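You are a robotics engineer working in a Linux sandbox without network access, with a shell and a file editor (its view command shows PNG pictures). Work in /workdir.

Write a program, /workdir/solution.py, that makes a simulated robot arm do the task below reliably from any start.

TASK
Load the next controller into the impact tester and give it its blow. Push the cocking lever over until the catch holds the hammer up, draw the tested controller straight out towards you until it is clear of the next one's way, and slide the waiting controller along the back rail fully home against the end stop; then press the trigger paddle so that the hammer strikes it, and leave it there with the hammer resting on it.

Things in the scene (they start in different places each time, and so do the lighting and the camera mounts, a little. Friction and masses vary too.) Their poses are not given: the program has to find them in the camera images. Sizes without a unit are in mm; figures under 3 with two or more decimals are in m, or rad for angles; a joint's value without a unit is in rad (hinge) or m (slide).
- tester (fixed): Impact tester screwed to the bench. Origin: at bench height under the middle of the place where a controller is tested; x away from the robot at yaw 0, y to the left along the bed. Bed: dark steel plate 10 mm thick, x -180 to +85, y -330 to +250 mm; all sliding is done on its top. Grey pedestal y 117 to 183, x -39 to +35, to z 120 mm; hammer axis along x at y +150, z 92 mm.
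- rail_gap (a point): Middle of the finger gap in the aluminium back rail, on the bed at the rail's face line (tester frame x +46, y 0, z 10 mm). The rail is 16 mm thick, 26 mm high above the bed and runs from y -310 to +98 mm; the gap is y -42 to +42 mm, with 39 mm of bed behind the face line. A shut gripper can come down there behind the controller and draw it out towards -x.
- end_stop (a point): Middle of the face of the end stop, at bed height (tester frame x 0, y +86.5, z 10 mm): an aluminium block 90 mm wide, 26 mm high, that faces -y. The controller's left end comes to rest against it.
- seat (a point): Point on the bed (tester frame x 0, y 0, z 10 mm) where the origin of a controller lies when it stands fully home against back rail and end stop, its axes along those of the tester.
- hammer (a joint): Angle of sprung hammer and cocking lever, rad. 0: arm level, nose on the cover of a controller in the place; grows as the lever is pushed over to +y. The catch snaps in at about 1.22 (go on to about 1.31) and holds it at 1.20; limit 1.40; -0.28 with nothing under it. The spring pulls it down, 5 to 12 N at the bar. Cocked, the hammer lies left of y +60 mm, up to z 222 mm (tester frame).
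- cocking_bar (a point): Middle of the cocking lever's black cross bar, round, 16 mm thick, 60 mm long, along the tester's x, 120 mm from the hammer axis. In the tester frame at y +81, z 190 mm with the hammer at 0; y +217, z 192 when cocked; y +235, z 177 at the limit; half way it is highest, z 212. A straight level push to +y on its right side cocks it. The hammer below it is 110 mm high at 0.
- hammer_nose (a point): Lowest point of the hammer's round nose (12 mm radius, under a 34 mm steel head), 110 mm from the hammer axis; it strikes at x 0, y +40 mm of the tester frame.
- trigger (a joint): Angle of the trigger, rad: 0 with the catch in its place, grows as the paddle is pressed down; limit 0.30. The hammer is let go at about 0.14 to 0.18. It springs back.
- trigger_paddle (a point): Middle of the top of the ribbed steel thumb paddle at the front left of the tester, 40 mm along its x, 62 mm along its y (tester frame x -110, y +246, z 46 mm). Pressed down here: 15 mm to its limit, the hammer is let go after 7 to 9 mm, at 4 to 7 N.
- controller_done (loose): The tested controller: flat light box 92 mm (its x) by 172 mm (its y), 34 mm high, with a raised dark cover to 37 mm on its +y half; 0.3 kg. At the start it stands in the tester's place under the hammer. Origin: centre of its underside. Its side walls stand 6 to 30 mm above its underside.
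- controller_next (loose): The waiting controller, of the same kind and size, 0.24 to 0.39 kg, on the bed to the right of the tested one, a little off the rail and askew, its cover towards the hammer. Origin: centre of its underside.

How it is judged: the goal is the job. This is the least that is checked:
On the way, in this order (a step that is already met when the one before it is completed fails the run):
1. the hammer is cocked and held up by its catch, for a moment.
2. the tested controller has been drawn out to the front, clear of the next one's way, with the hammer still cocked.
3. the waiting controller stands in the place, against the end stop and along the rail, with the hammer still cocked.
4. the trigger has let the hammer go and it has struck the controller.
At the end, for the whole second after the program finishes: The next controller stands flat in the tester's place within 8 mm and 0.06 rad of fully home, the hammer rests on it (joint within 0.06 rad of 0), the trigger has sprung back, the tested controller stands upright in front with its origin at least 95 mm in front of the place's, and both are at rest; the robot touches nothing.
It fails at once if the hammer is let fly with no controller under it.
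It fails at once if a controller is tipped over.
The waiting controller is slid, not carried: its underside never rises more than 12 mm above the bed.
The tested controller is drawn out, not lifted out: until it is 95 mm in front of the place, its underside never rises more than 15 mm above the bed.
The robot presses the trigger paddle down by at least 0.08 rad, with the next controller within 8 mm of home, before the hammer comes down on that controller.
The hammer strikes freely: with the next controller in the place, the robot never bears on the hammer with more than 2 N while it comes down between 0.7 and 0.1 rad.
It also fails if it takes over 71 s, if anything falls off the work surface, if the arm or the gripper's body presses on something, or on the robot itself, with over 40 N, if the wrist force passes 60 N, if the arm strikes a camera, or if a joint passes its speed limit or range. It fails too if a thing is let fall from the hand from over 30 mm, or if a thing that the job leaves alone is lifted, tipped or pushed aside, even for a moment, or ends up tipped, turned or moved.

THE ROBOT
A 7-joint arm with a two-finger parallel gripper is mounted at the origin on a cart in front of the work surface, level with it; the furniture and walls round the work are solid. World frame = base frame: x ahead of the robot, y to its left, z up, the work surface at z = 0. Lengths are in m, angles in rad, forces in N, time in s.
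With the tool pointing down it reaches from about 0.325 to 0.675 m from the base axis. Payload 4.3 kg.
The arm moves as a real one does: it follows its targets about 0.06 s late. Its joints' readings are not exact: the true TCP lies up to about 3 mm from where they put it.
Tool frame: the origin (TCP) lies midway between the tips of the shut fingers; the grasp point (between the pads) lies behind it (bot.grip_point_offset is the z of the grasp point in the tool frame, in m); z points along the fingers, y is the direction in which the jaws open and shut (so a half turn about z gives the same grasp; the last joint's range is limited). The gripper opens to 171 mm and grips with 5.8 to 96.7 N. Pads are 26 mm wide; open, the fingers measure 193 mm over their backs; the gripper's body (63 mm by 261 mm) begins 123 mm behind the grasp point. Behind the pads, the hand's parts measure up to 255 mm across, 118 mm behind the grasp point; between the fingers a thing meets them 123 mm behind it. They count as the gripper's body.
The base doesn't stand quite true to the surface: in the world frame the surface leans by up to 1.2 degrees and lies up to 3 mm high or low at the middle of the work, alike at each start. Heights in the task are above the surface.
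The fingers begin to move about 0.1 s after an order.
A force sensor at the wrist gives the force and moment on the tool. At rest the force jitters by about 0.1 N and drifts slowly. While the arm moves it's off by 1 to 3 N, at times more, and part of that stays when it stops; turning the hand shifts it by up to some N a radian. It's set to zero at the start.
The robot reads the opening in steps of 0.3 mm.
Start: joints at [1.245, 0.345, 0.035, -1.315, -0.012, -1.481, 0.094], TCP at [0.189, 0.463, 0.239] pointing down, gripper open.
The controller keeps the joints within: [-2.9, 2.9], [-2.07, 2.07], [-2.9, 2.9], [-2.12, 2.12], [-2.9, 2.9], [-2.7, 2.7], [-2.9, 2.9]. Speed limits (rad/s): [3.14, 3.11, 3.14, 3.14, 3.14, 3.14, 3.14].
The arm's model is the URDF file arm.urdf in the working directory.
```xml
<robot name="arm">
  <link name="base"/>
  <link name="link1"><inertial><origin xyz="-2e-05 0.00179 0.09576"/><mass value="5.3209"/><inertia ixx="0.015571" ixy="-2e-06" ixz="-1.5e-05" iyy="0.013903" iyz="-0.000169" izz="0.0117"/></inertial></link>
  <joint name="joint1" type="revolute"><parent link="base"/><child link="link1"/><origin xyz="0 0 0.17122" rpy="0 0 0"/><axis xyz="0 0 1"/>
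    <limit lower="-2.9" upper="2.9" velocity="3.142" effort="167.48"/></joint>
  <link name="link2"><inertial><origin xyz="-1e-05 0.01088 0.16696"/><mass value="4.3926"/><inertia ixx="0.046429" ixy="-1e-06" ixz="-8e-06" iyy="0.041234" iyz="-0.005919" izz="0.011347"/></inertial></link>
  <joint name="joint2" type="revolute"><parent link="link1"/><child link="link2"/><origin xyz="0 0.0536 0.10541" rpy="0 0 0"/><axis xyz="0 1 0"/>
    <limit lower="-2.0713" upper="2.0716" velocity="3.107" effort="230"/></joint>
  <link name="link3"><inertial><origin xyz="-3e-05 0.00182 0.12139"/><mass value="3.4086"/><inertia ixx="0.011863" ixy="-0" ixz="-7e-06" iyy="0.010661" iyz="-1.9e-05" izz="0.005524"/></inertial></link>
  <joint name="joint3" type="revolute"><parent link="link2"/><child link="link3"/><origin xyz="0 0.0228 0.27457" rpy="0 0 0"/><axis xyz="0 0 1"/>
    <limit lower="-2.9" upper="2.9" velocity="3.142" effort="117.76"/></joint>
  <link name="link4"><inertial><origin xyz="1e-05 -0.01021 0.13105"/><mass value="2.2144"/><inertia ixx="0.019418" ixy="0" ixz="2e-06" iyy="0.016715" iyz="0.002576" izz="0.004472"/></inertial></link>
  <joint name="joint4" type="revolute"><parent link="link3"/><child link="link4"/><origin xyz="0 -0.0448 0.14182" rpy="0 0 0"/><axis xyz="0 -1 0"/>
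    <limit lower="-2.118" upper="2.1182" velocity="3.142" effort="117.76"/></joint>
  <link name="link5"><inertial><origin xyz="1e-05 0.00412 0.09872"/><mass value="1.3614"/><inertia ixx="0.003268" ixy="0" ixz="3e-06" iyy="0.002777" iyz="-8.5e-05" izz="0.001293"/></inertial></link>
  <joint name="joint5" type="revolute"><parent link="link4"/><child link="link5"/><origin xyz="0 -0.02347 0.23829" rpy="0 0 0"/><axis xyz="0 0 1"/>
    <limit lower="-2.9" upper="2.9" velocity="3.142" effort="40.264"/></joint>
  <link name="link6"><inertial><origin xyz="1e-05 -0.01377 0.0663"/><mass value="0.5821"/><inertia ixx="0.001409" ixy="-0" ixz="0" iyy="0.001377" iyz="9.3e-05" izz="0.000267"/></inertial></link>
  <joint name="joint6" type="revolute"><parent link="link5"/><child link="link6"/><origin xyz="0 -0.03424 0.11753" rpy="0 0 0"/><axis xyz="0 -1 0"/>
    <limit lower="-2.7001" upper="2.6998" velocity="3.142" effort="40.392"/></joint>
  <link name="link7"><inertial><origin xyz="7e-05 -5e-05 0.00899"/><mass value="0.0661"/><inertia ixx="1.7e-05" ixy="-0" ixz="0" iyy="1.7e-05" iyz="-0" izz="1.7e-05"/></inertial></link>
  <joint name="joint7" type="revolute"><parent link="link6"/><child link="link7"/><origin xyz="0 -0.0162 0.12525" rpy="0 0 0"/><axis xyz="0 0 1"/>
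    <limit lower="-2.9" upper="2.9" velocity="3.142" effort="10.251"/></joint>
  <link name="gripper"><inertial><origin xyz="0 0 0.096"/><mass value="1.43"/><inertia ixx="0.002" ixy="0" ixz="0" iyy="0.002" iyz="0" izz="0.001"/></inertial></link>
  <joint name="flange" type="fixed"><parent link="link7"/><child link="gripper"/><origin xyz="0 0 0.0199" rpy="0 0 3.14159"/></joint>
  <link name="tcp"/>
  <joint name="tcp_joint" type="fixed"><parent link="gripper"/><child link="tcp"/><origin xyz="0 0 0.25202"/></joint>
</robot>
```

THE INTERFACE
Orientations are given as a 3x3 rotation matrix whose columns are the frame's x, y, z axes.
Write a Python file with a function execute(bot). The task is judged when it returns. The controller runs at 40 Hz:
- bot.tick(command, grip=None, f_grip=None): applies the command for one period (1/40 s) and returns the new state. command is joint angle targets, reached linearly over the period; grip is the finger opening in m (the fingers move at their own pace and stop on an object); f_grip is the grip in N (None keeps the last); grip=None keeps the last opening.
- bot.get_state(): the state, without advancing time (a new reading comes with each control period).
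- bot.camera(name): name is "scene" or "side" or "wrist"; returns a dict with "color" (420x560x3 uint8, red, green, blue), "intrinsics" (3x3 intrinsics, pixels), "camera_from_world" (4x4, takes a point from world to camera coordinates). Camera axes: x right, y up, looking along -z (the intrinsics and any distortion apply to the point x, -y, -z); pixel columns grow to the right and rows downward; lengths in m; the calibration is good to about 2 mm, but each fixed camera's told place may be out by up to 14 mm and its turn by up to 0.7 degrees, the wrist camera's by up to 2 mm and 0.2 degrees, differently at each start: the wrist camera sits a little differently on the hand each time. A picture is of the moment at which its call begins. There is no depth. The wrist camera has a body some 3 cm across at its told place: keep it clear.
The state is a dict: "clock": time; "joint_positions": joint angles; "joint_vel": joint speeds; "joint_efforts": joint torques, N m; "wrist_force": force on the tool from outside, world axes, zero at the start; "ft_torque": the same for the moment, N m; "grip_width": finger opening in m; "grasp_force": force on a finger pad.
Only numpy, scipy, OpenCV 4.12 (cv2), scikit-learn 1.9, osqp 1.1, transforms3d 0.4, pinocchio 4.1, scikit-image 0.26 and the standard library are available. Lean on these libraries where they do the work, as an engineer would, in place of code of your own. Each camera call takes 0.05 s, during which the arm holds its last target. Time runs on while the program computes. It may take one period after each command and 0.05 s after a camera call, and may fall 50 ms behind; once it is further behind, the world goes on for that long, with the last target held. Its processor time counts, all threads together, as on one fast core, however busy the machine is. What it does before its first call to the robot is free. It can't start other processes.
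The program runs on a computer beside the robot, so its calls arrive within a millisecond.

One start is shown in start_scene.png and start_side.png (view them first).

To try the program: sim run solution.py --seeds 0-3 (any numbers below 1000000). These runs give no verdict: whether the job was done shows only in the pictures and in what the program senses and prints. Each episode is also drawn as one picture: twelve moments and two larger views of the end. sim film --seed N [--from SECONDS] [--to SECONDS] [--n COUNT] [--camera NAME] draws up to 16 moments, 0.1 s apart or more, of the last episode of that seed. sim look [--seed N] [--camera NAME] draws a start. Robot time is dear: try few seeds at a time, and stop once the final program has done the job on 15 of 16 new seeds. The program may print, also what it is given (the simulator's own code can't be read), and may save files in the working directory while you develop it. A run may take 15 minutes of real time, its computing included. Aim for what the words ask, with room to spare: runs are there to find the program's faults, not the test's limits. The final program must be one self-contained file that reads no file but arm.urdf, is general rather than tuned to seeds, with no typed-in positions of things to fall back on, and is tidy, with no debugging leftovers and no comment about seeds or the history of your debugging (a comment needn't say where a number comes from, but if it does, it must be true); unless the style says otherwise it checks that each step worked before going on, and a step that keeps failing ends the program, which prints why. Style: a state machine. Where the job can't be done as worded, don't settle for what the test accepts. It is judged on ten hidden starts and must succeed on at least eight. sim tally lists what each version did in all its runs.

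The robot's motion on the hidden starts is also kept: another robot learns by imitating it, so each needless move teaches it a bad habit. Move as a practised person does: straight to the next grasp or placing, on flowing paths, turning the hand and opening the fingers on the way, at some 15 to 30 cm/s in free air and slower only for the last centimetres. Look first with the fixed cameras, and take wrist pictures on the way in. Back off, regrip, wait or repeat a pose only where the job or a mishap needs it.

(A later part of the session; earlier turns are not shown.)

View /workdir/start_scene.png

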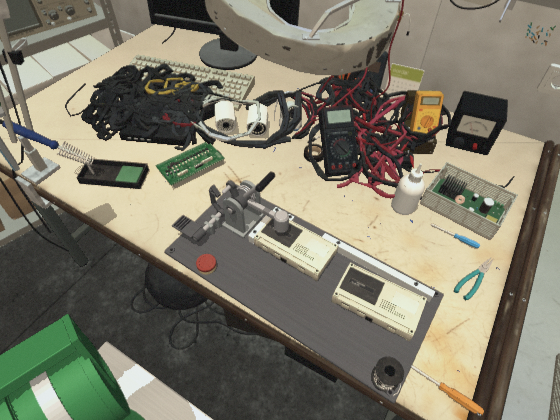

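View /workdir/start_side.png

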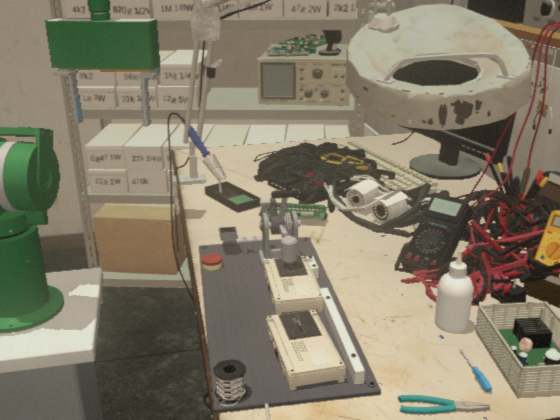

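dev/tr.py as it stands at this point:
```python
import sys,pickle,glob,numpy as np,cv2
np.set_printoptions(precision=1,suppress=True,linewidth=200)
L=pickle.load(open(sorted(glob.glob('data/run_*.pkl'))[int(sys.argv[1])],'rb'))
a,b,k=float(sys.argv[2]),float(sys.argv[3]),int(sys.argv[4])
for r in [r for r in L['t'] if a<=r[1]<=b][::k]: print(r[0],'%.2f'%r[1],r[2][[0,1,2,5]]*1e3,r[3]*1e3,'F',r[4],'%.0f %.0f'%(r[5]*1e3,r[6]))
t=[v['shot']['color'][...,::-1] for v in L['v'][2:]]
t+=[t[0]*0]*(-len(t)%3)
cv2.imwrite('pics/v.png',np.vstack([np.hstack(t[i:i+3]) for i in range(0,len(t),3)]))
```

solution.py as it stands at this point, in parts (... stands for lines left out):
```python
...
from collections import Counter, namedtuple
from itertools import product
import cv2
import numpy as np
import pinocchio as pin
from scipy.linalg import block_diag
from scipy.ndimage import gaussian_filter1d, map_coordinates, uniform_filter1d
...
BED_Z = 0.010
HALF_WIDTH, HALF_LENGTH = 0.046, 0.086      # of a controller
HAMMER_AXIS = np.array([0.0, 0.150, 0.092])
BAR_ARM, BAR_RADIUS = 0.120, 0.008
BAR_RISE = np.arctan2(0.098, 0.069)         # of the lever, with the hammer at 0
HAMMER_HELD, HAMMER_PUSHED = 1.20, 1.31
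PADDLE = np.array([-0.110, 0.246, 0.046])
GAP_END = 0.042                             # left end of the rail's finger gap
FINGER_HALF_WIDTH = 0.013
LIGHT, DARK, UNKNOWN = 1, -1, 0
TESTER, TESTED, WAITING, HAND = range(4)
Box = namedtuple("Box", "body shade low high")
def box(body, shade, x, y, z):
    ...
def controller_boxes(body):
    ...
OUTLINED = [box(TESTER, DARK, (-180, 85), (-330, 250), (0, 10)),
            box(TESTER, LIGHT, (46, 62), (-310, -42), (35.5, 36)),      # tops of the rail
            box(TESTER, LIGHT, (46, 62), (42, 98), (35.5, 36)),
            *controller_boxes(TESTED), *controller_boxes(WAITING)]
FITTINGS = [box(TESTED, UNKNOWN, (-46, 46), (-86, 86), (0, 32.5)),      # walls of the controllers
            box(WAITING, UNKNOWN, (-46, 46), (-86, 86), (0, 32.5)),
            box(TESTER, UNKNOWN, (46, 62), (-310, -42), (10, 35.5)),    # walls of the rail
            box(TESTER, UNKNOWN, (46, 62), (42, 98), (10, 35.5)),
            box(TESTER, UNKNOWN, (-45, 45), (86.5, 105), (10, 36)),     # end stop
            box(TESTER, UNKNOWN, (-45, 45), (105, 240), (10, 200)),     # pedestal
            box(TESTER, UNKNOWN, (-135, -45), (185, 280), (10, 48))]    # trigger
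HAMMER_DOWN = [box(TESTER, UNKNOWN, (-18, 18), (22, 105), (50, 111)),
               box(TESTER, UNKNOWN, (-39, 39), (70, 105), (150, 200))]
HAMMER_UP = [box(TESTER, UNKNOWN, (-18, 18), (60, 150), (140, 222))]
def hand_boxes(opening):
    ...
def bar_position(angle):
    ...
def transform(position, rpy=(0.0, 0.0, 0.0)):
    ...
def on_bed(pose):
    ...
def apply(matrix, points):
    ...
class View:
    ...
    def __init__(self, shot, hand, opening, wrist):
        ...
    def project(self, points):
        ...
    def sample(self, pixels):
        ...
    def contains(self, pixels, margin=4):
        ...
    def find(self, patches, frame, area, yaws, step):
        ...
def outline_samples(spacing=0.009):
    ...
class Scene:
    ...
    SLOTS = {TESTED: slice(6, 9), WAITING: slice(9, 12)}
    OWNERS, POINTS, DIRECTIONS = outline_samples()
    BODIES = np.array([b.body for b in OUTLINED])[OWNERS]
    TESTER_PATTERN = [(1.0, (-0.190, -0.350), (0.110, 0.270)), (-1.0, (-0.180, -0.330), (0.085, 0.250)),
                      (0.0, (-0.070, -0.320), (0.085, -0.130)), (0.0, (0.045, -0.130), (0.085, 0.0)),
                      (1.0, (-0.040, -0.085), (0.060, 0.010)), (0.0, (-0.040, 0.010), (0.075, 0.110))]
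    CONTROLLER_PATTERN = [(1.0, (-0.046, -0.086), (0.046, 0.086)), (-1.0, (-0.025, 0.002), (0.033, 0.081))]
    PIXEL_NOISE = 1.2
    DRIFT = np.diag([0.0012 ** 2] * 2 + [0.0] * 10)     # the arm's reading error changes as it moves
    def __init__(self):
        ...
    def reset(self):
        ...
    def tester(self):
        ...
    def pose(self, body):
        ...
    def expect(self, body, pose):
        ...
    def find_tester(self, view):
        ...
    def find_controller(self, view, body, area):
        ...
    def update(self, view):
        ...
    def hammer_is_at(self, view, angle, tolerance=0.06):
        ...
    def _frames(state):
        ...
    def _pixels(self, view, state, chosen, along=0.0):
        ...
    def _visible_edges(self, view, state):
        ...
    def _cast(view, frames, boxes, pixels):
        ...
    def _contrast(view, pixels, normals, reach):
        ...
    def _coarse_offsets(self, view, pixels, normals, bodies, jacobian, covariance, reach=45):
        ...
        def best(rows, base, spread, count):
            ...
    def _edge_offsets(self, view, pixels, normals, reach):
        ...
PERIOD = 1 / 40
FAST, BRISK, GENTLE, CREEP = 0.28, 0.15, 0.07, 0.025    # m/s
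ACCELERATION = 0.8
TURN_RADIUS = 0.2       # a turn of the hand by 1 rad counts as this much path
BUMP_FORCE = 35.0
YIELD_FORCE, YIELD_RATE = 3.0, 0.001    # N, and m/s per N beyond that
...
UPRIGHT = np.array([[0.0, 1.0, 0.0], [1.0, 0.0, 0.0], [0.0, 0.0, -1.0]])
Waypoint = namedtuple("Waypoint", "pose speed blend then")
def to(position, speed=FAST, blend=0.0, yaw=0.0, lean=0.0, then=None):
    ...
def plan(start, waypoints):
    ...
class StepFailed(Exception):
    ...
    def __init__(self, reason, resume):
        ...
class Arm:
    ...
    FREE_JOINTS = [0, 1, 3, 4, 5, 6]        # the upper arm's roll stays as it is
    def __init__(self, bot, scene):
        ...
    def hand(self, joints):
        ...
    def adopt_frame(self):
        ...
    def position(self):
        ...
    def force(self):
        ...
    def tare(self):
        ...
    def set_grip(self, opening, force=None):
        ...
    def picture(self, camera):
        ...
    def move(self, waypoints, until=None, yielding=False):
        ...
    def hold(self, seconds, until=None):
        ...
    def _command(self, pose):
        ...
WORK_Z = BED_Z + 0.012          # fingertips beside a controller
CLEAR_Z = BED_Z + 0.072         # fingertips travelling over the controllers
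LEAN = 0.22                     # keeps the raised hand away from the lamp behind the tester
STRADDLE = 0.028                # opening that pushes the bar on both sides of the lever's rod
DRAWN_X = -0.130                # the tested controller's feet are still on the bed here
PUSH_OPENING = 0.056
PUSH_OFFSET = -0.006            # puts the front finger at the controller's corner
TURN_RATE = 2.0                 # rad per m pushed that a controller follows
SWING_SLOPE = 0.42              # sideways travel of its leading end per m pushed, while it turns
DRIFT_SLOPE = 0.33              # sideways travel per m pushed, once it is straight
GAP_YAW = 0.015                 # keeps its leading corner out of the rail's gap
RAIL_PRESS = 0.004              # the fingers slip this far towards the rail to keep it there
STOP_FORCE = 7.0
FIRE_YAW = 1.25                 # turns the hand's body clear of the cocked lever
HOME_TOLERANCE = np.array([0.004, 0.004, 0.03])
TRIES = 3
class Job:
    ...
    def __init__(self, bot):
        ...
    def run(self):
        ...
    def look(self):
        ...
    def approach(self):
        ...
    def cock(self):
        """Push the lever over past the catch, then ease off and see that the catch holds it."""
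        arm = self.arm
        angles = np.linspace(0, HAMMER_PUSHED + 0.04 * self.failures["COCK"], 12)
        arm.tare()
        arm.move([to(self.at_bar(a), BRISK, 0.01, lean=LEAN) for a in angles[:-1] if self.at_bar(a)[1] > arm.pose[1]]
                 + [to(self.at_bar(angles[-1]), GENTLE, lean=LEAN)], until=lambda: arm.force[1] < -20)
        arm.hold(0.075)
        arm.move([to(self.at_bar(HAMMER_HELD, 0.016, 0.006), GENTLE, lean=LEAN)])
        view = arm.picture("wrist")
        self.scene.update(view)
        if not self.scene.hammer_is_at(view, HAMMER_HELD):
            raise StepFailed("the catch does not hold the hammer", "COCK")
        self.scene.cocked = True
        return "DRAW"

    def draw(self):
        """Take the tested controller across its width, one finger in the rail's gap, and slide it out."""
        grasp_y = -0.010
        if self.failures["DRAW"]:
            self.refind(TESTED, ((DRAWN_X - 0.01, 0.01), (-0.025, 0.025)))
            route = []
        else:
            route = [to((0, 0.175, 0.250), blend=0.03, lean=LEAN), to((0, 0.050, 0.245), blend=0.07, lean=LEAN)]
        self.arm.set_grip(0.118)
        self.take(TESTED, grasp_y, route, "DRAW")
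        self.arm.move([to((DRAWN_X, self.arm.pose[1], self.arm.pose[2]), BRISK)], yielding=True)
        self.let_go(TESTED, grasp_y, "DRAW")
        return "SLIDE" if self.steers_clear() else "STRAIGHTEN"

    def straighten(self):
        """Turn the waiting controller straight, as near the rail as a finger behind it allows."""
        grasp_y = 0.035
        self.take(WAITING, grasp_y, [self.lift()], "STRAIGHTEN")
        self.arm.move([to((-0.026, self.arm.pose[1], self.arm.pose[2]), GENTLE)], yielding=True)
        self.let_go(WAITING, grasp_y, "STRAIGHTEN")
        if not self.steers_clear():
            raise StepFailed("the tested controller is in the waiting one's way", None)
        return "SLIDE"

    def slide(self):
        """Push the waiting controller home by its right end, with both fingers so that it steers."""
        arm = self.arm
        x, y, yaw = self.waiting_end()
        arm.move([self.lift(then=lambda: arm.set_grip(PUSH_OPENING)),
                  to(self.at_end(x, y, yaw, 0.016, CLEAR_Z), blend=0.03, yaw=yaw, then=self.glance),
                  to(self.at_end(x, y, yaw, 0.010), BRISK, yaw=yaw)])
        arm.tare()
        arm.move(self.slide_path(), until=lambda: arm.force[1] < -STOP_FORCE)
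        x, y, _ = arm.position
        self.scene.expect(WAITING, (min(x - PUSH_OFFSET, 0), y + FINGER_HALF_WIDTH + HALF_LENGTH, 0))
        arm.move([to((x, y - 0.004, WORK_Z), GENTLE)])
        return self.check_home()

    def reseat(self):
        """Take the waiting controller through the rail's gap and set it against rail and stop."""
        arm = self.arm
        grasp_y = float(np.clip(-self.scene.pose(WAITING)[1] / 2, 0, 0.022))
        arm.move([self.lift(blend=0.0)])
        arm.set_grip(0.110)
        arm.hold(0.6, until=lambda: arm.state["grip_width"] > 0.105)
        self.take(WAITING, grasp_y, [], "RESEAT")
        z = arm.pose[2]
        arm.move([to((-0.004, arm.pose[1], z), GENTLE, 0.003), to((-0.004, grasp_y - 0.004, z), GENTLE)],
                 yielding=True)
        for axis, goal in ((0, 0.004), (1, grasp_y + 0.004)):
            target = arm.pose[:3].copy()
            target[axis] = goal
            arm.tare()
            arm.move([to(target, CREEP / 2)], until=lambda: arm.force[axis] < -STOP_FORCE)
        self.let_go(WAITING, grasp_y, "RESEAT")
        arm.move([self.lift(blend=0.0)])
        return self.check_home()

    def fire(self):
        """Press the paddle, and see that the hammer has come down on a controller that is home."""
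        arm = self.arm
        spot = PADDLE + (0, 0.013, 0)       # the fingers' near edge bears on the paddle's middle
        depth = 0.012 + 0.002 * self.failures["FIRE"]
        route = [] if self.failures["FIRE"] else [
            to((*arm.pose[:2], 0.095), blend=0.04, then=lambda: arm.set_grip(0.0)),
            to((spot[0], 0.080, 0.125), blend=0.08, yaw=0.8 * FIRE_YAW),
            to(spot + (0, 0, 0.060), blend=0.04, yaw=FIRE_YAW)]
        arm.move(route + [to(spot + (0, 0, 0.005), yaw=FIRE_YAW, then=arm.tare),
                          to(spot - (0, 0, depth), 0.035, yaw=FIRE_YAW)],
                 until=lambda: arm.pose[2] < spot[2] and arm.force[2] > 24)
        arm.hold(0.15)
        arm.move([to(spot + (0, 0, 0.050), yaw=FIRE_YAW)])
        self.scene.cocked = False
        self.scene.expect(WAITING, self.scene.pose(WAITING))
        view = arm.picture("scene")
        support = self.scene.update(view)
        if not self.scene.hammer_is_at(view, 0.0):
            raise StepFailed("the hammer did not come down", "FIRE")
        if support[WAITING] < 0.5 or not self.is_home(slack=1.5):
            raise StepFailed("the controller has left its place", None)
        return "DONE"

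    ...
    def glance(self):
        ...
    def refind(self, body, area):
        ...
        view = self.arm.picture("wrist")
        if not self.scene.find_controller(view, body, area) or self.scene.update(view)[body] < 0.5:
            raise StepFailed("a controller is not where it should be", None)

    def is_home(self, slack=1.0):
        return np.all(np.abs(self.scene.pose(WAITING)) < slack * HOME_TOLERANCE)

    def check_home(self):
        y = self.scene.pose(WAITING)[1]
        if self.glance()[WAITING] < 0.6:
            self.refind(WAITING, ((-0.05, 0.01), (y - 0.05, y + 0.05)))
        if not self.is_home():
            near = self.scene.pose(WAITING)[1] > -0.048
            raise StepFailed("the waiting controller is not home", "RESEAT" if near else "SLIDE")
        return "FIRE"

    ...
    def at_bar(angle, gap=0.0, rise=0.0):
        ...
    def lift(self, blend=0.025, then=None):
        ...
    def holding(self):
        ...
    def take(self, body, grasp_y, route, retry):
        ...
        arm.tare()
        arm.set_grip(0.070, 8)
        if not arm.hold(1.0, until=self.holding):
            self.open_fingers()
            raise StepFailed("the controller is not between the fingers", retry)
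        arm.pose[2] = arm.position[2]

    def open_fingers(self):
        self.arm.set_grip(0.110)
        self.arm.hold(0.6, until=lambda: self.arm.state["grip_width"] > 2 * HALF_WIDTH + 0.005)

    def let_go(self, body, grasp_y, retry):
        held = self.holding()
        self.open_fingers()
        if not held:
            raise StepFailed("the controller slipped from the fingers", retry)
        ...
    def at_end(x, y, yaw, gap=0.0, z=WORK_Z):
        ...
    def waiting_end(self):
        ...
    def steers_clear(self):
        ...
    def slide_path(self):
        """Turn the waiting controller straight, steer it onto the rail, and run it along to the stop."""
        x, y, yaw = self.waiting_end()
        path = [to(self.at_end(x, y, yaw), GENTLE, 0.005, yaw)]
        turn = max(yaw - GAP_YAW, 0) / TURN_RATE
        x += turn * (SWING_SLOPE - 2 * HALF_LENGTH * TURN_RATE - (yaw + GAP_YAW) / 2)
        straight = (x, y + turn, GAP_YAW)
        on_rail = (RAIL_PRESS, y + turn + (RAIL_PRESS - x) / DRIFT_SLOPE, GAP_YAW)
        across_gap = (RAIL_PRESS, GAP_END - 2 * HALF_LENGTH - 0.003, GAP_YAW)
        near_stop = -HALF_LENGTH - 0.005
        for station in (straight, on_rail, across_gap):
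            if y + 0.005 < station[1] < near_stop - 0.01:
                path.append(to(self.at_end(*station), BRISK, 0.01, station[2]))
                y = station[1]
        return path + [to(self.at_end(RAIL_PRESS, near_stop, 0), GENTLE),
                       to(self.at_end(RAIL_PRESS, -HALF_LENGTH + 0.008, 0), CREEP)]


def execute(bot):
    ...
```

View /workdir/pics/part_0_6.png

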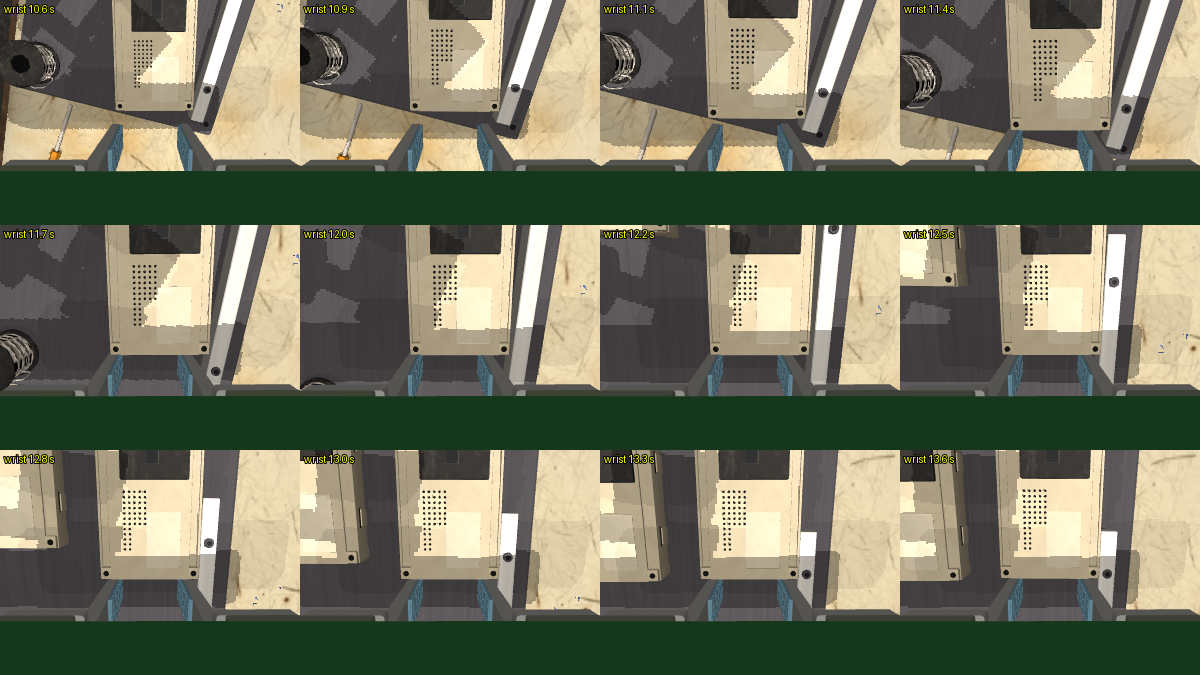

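```bash
cd /workdir; python - <<'E'
s=open('solution.py').read()
def rep(a,b):
    global s
    assert s.count(a)==1,a
    s=s.replace(a,b)
rep('''        arm.move([to(self.at_bar(a), BRISK, 0.01, lean=LEAN) for a in angles[:-1] if self.at_bar(a)[1] > arm.pose[1]]
                 + [to(self.at_bar(angles[-1]), GENTLE, lean=LEAN)], until=lambda: arm.force[1] < -20)
''','''        arc = [to(self.at_bar(angle, -LEVER_GIVE), BRISK if angle > 0.2 else GENTLE, 0.01, lean=LEAN)
               for angle in angles[:-1] if self.at_bar(angle)[1] > arm.pose[1]]
        arm.move(arc + [to(self.at_bar(angles[-1], -LEVER_GIVE), GENTLE, lean=LEAN)],
                 until=lambda: arm.force[1] < -24)
''')
rep('DRAWN_X = ','LEVER_GIVE = 0.002              # the arm falls short by about this much against the spring\nDRAWN_X = ')
a=s.index("    def reseat(self)");b=s.index("    def fire(self)")
s=s[:a]+'''    def reseat(self):
        """Take the waiting controller through the rail's gap, ease it past the gap's end, and lay it
        against the rail for another push."""
        arm = self.arm
        y = self.scene.pose(WAITING)[1]
        grasp_y = -0.015 - y
        arm.move([self.lift(blend=0.0)])
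        self.open_fingers(until_width=0.105)
        self.take(WAITING, grasp_y, [], "RESEAT")
        z, goal_y = arm.pose[2], min(y + 0.015, -0.006) + grasp_y
        arm.move([to((-0.004, arm.pose[1], z), GENTLE), to((-0.004, goal_y, z), GENTLE)], yielding=True)
        arm.tare()
        arm.move([to((0.004, goal_y, arm.pose[2]), CREEP)], until=lambda: arm.force[0] < -STOP_FORCE)
        self.let_go(WAITING, grasp_y, "RESEAT")
        return "SLIDE"

'''+s[b:]
rep('''    def open_fingers(self):
        self.arm.set_grip(0.110)
        self.arm.hold(0.6, until=lambda: self.arm.state["grip_width"] > 2 * HALF_WIDTH + 0.005)
''','''    def open_fingers(self, until_width=2 * HALF_WIDTH + 0.005):
        self.arm.set_grip(0.110)
        self.arm.hold(0.8, until=lambda: self.arm.state["grip_width"] > until_width)
''')
a=s.index("    def check_home(self)");b=s.index("    # Cocking")
s=s[:a]+s[b:]
rep('''        self.scene.expect(WAITING, (min(x - PUSH_OFFSET, 0), y + FINGER_HALF_WIDTH + HALF_LENGTH, 0))
        arm.move([to((x, y - 0.004, WORK_Z), GENTLE)])
        return self.check_home()
''','''        reached = y + FINGER_HALF_WIDTH + HALF_LENGTH
        self.scene.expect(WAITING, (min(x - PUSH_OFFSET, 0), reached, arm.pose[5]))
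        arm.move([to((x, y - 0.004, WORK_Z), GENTLE, yaw=arm.pose[5])])
        if self.glance()[WAITING] < 0.6:
            self.refind(WAITING, ((-0.05, 0.01), (reached - 0.05, reached + 0.05)))
        if not self.is_home():
            at_gap = self.scene.pose(WAITING)[1] > -0.055
            raise StepFailed("the waiting controller is not home", "RESEAT" if at_gap else "SLIDE")
        return "FIRE"
''')
rep('''        return path + [to(self.at_end(RAIL_PRESS, near_stop, 0), GENTLE),
                       to(self.at_end(RAIL_PRESS, -HALF_LENGTH + 0.008, 0), CREEP)]
''','''        if y < near_stop:
            path.append(to(self.at_end(RAIL_PRESS, near_stop, 0), GENTLE))
        return path + [to(self.at_end(RAIL_PRESS, -HALF_LENGTH + 0.008, 0), CREEP)]
''')
rep("to((*arm.pose[:2], 0.095)","to((*arm.pose[:2], 0.105)")
open('solution.py','w').write(s)
E
cat > dev/injA.py <<'E'
def inject(job):
    G=globals()
    def once(state,before,after):
        f=job.states[state];n=[0]
        def g():
            n[0]+=1
            if n[0]==1: before()
            try: return f()
            finally:
                if n[0]==1: after()
        job.states[state]=g
    once('COCK',lambda:G.update(HAMMER_PUSHED=1.13),lambda:G.update(HAMMER_PUSHED=1.31))
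    sc=job.steers_clear
    once('DRAW',lambda:setattr(job,'steers_clear',lambda:False),lambda:setattr(job,'steers_clear',sc))
    once('SLIDE',lambda:G.update(RAIL_PRESS=-.008),lambda:G.update(RAIL_PRESS=.004))
    P=PADDLE.copy()
    once('FIRE',lambda:G.update(PADDLE=P+(0,0,.010)),lambda:G.update(PADDLE=P))
E
cat > dev/injB.py <<'E'
def inject(job):
    G=globals()
    def once(state,before,after):
        f=job.states[state];n=[0]
        def g():
            n[0]+=1
            if n[0]==1: before()
            try: return f()
            finally:
                if n[0]==1: after()
        job.states[state]=g
    lg=job.let_go
    def slip(*a):
        job.open_fingers();raise StepFailed('injected slip','DRAW')
    once('DRAW',lambda:(G.update(DRAWN_X=-.05),setattr(job,'let_go',slip)),lambda:(G.update(DRAWN_X=-.13),setattr(job,'let_go',lg)))
    once('SLIDE',lambda:G.update(GAP_YAW=-.03),lambda:G.update(GAP_YAW=.015))
E
cat solution.py dev/wrap.py dev/injA.py > dev/runA.py; sim run dev/runA.py --seeds 8;cat solution.py dev/wrap.py dev/injB.py > dev/runB.py; sim run dev/runB.py --seeds 1
```

```text
seed 8: ran (29.17 s)
  peaks (forces smoothed over 0.04 s; joint_speed as a share of its limit): {'wrist_N': 16.99, 'joint_speed': 0.3}
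  printed:
    > LOOK 0.00
        scene [ 98.7 100.   94.5] [ 560.4   26.    -0.    -8.6    7.    59.1   -0.8    0.1   -3.2  -38.2 -216.3   73.7]
        side [ 98.8 100.  100. ] [ 554.4   22.9   -0.1  -18.4   12.5   53.8   -0.9   -0.2   -8.3  -39.3 -216.7   72.5]
    > APPROACH 0.10
        wrist [100. 100.   0.] [ 543.1   27.3   -1.7  -19.4   15.    52.8   -1.3   -1.    -8.6  -39.3 -216.9   73.9]
    > COCK 2.85
        wrist [84.6  0.   0. ] [ 541.4   28.    -1.3  -18.7   16.4   48.5   -1.3   -1.1   -8.   -39.2 -216.9   74.4]
    COCK failed: the catch does not hold the hammer.
    > COCK 4.65
        wrist [88.4  0.   0. ] [ 540.3   28.2   -1.4  -18.8   17.6   44.6   -1.3   -1.2   -7.5  -39.2 -217.    74.8]
    > DRAW 5.92
        wrist [100. 100.   0.] [ 541.    27.9   -1.6  -17.8   16.4   44.6   -1.4   -1.8   -4.9  -39.2 -217.    75.1]
    > STRAIGHTEN 9.62
        wrist [ 96.7   0.  100. ] [ 542.9   27.9   -1.7  -16.1   16.8   44.  -131.    -2.8    0.   -39.5 -217.2   75.4]
    > SLIDE 12.35
        wrist [ 94.4   0.  100. ] [ 545.    28.7   -1.7  -15.5   16.5   42.9 -131.    -2.8    0.   -26.8 -220.8    3.8]
        wrist [ 93.8  81.2 100. ] [ 543.9   28.6   -1.6  -15.9   18.1   42.6 -131.7   -2.7    2.9   -4.5    0.3   -1.4]
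    SLIDE failed: the waiting controller is not home.
    > RESEAT 16.45
        wrist [ 56.2 100.  100. ] [ 542.7   28.2   -1.6  -15.5   18.3   42.4 -131.9   -2.2    3.2   -4.6    0.6   -2.5]
    > SLIDE 19.60
        wrist [100. 100. 100.] [ 543.    28.1   -1.6  -15.5   18.4   42.2 -131.7   -2.2    3.5   -0.2   -7.7   -1.6]
        wrist [ 93.8  68.8 100. ] [ 543.    28.1   -1.5  -15.9   19.    42.  -131.8   -2.3    4.    -0.     0.9    2.3]
    > FIRE 21.95
        scene [ 98.5  93.9 100. ] [ 543.5   27.9   -1.5  -16.5   19.    42.3 -131.8   -2.1    3.5    0.1    1.9   -4.7]
    FIRE failed: the hammer did not come down.
    > FIRE 25.90
        scene [ 98.5  93.9 100. ] [ 544.2   27.6   -1.5  -17.    19.1   42.7 -131.9   -2.1    3.2    0.2    2.    -4.3]
    Done: the next controller is home and has had its blow.
    F  APPROACH [ 3.9 -2.8  1.5] COCK [ 13.7 -13.5 -12.6] DRAW [ 6.8  8.3 18.1] STRAIGHTEN [ 3.9  2.3 10.9] SLIDE [ -3.3 -11.2  -8.2] RESEAT [-10.3  -2.7   9.7] FIRE [ 7.3  4.1 14.9] maxq7 2.22
seed 8 drawn, picture: /workdir/pics/film_17_8.png
1 run
seed 1: ran (21.72 s)
  peaks (forces smoothed over 0.04 s; joint_speed as a share of its limit): {'wrist_N': 20.65, 'joint_speed': 0.31}
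  printed:
    > LOOK 0.00
        scene [ 93.4 100.   97.1] [ 558.4   29.    -0.1   -7.1   10.9   90.8   -1.6   -0.6   -7.8  -25.5 -227.7  160.8]
        side [ 94.3 100.  100. ] [ 556.5   28.7   -0.4  -12.8   14.6   87.3   -1.    -0.4  -10.5  -25.6 -227.8  159.7]
    > APPROACH 0.10
        wrist [100. 100.   0.] [ 545.6   24.3   -1.8  -16.    16.2   84.7   -1.8   -1.2   -9.7  -25.8 -228.   161.4]
    > COCK 2.85
        wrist [88.6  0.   0. ] [ 544.3   24.4   -1.7  -15.8   17.6   79.9   -1.8   -1.3   -9.1  -25.7 -228.   162.3]
    > DRAW 5.10
        wrist [100. 100.   0.] [ 544.9   24.1   -1.5  -15.2   17.5   79.7   -1.9   -2.    -6.3  -25.8 -228.   162.5]
    DRAW failed: injected slip.
    > DRAW 8.28
        wrist [100.   98.6   0. ] [ 545.5   24.2   -1.5  -15.6   18.8   78.6  -52.2   -2.9    2.6  -25.8 -228.1  162.8]
        wrist [84.2 97.7  0. ] [ 545.4   25.1   -1.6  -15.8   18.8   78.   -52.3   -4.4    2.5  -25.8 -228.1  163. ]
    > SLIDE 11.50
        wrist [87.9  0.  78.6] [ 547.7   25.6   -1.6  -14.9   18.5   77.3 -130.9   -3.3    0.   -25.8 -227.7  161.3]
        wrist [ 87.5  62.5 100. ] [ 547.    25.5   -1.5  -15.4   19.6   77.  -132.    -3.3    6.3   -0.3   -0.4    3.4]
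    > FIRE 16.38
        scene [ 95.6  95.5 100. ] [ 547.3   25.4   -1.5  -15.7   20.    77.3 -132.1   -3.     7.    -0.7    1.6  -13.6]
    Done: the next controller is home and has had its blow.
    F  APPROACH [2.7 3.1 2.9] COCK [  8.  -17.4  14.4] DRAW [ 6.3 -3.5 16.9] SLIDE [ 2.  -8.6  3.4] FIRE [-4.7  6.5 15.2] maxq7 2.26
seed 1 drawn, picture: /workdir/pics/film_18_1.png
1 run
```

```bash
cd /workdir; sed -n 1,75p solution.py; sed -n '/^class Scene/,/def update/p;/def hammer_is_at/,/return False/p' solution.py; awk 'length>120' solution.py; python -m pyflakes solution.py; python - <<'E'
import sys,glob,pickle;sys.path.insert(0,'.')
from solution import *
np.set_printoptions(precision=0,suppress=True)
for f in sorted(glob.glob('data/run_*')):
  L=pickle.load(open(f,'rb'))
  for v in L['v'][2:]:
    if v['state'] in('COCK','FIRE'):
      s=Scene();s.mean=v['mean'];s.covariance=v['cov'];s.cocked=v['cocked'];w=View(v['shot'],v['hand'],v['opening'],v['name']=='wrist');s.update(w)
      ang=1.2 if v['state']=='COCK' else 0;along=np.linspace(-.028,.028,15)[:,None]*(1,0,0);eye=np.linalg.inv(w.camera@s.tester)[:3,3];R=[]
      for t in ang+.06*np.linspace(-1,1,7):
        m=bar_position(t);a=np.cross(m-eye,(1,0,0));a*=.008/np.linalg.norm(a)
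        R.append(np.median(w.sample(np.array([w.project(apply(s.tester,m+along+k*a)) for k in(-1.7,-.4,.4,1.7)])),axis=1))
      R=np.array(R);r=R[:,[0,3]].min(1)/R[:,1:3].max(1);print(v['state'],R[r.argmax()],(r*100))
E
```

View /workdir/pics/film_16_6.png

```text
"""Load the next controller into the impact tester and give it its blow.

A state machine: LOOK -> APPROACH -> COCK -> DRAW -> SLIDE -> FIRE -> DONE, with
STRAIGHTEN before the slide for a controller that lies too far askew, and RESEAT
after it for one that did not get home.
Poses come from fitting a box model of the tester and the controllers to the
edges in the pictures.  Paths are laid out in the tester's frame, in m and rad.
"""
from collections import Counter, namedtuple
from itertools import product

import cv2
import numpy as np
import pinocchio as pin
from scipy.linalg import block_diag
from scipy.ndimage import gaussian_filter1d, map_coordinates, uniform_filter1d

cv2.setNumThreads(1)

# ------------------------------------------------------------------ geometry

BED_Z = 0.010
HALF_WIDTH, HALF_LENGTH = 0.046, 0.086      # of a controller
HAMMER_AXIS = np.array([0.0, 0.150, 0.092])
BAR_ARM, BAR_RADIUS = 0.120, 0.008
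BAR_RISE = np.arctan2(0.098, 0.069)         # of the lever, with the hammer at 0
HAMMER_HELD, HAMMER_PUSHED = 1.20, 1.31
PADDLE = np.array([-0.110, 0.246, 0.046])
GAP_END = 0.042                             # left end of the rail's finger gap
FINGER_HALF_WIDTH = 0.013

LIGHT, DARK, UNKNOWN = 1, -1, 0
TESTER, TESTED, WAITING, HAND = range(4)
Box = namedtuple("Box", "body shade low high")


def box(body, shade, x, y, z):
    """A box in the frame of `body`, from its extents in mm."""
    return Box(body, shade, *(np.array([x, y, z], float).T / 1000))


def controller_boxes(body):
    return [box(body, LIGHT, (-46, 46), (-86, 86), (32.5, 33)),
            box(body, DARK, (-25, 33), (2, 81), (33.5, 37))]


# Boxes whose outlines are fitted, and boxes that only hide or adjoin them.
OUTLINED = [box(TESTER, DARK, (-180, 85), (-330, 250), (0, 10)),
            box(TESTER, LIGHT, (46, 62), (-310, -42), (35.5, 36)),      # tops of the rail
            box(TESTER, LIGHT, (46, 62), (42, 98), (35.5, 36)),
            *controller_boxes(TESTED), *controller_boxes(WAITING)]
FITTINGS = [box(TESTED, UNKNOWN, (-46, 46), (-86, 86), (0, 32.5)),      # walls of the controllers
            box(WAITING, UNKNOWN, (-46, 46), (-86, 86), (0, 32.5)),
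            box(TESTER, UNKNOWN, (46, 62), (-310, -42), (10, 35.5)),    # walls of the rail
            box(TESTER, UNKNOWN, (46, 62), (42, 98), (10, 35.5)),
            box(TESTER, UNKNOWN, (-45, 45), (86.5, 105), (10, 36)),     # end stop
            box(TESTER, UNKNOWN, (-45, 45), (105, 240), (10, 200)),     # pedestal
            box(TESTER, UNKNOWN, (-135, -45), (185, 280), (10, 48))]    # trigger
HAMMER_DOWN = [box(TESTER, UNKNOWN, (-18, 18), (22, 105), (50, 111)),
               box(TESTER, UNKNOWN, (-39, 39), (70, 105), (150, 200))]
HAMMER_UP = [box(TESTER, UNKNOWN, (-18, 18), (60, 150), (140, 222))]


def hand_boxes(opening):
    half = 500 * opening
    return [box(HAND, UNKNOWN, (-35, 35), (-135, 135), (-250, -122)),
            box(HAND, UNKNOWN, (-16, 16), (half - 2, half + 18), (-125, 2)),
            box(HAND, UNKNOWN, (-16, 16), (-half - 18, 2 - half), (-125, 2))]


def bar_position(angle):
    rise = BAR_RISE + angle
    return HAMMER_AXIS + BAR_ARM * np.array([0.0, -np.cos(rise), np.sin(rise)])


class Scene:
    """Iterated Kalman filter over the tester's pose in the world (position, roll, pitch, yaw)
    and each controller's pose on the bed (x, y, yaw).  Every view brings six further
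    unknowns of its own: the error of its camera's told pose."""

    SLOTS = {TESTED: slice(6, 9), WAITING: slice(9, 12)}
    OWNERS, POINTS, DIRECTIONS = outline_samples()
    BODIES = np.array([b.body for b in OUTLINED])[OWNERS]
    TESTER_PATTERN = [(1.0, (-0.190, -0.350), (0.110, 0.270)), (-1.0, (-0.180, -0.330), (0.085, 0.250)),
                      (0.0, (-0.070, -0.320), (0.085, -0.130)), (0.0, (0.045, -0.130), (0.085, 0.0)),
                      (1.0, (-0.040, -0.085), (0.060, 0.010)), (0.0, (-0.040, 0.010), (0.075, 0.110))]
    CONTROLLER_PATTERN = [(1.0, (-0.046, -0.086), (0.046, 0.086)), (-1.0, (-0.025, 0.002), (0.033, 0.081))]
    PIXEL_NOISE = 1.2
    DRIFT = np.diag([0.0012 ** 2] * 2 + [0.0] * 10)     # the arm's reading error changes as it moves

    def __init__(self):
        self.reset()

    def reset(self):
        self.mean = np.zeros(12)
        self.covariance = np.diag(np.square([0.05, 0.05, 0.002, 0.012, 0.012, 0.1] + [0.003, 0.003, 0.02] * 2))
        self.cocked = False

    @property
    def tester(self):
        return transform(self.mean[:3], self.mean[3:6])

    def pose(self, body):
        return self.mean[self.SLOTS[body]].copy()

    def expect(self, body, pose):
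        """Forget where a controller was: it should now be near `pose`."""
        slot = self.SLOTS[body]
        self.mean[slot] = pose
        self.covariance[slot, :] = self.covariance[:, slot] = 0
        self.covariance[slot, slot] = np.diag(np.square([0.005, 0.005, 0.05]))

    def find_tester(self, view):
        """Search the arm's whole reach for the bed."""
        pose, score = view.find(self.TESTER_PATTERN, transform((0, 0, BED_Z)), ((0.30, 0.75), (-0.35, 0.35)),
                                np.arange(-0.6, 0.61, 0.025), 0.005)
        self.mean[[0, 1, 5]] = pose
        return score > 0.45

    def find_controller(self, view, body, area):
        pose, score = view.find(self.CONTROLLER_PATTERN, self.tester @ transform((0, 0, BED_Z + 0.035)), area,
                                np.arange(-0.45, 0.46, 0.03), 0.002)
        if score > 0.5:
            self.expect(body, pose)
        return score > 0.5

    def update(self, view):
    def hammer_is_at(self, view, angle, tolerance=0.06):
        """Whether the black cocking bar shows, darker than both its sides, near that hammer angle."""
        along = np.linspace(-0.028, 0.028, 15)[:, None] * (1, 0, 0)
        eye = np.linalg.inv(view.camera @ self.tester)[:3, 3]
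        for trial in angle + tolerance * np.linspace(-1, 1, 7):
            middle = bar_position(trial)
            across = np.cross(middle - eye, (1, 0, 0))
            across *= BAR_RADIUS / np.linalg.norm(across)
            pixels = np.array([view.project(apply(self.tester, middle + along + k * across))
                               for k in (-1.7, -0.4, 0.4, 1.7)])
            left, inner_left, inner_right, right = np.median(view.sample(pixels), axis=1)
            if view.contains(pixels).all() and max(inner_left, inner_right) < min(left / 1.35, right / 1.35, 85):
                return True
        return False
COCK [96. 38. 38. 95.] [ 35. 182. 207. 249. 207. 180.  36.]
FIRE [216. 161. 171. 221.] [ 94.  98. 108. 126. 114. 102.  94.]
FIRE [221.  76.  74. 221.] [ 35.  49. 142. 292. 287. 260. 104.]
COCK [93. 31. 30. 98.] [202. 280. 202. 297. 182.  30.  37.]
FIRE [225.  73.  70. 225.] [ 33.  72. 235. 299. 307. 224.  61.]
COCK [103.  52.  49.  96.] [ 86. 143. 186. 156. 156.  70.  48.]
FIRE [227.  48.  41. 226.] [ 21.  47. 229. 444. 469. 357.  84.]
COCK [102. 114. 108.  73.] [50. 52. 41. 37. 30. 59. 64.]
COCK [113.  44.  42.  74.] [106. 138. 170. 138. 135.  52.  36.]
FIRE [222. 166. 167. 224.] [109. 112. 133. 123.  96.  85.  71.]
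FIRE [225.  72.  69. 225.] [ 32.  47. 151. 312. 308. 279. 102.]
COCK [125.  48.  46. 112.] [ 87. 227. 223. 236. 228.  60.  37.]
FIRE [224.  49.  43. 224.] [ 25.  92. 373. 458. 451. 187.  40.]
```

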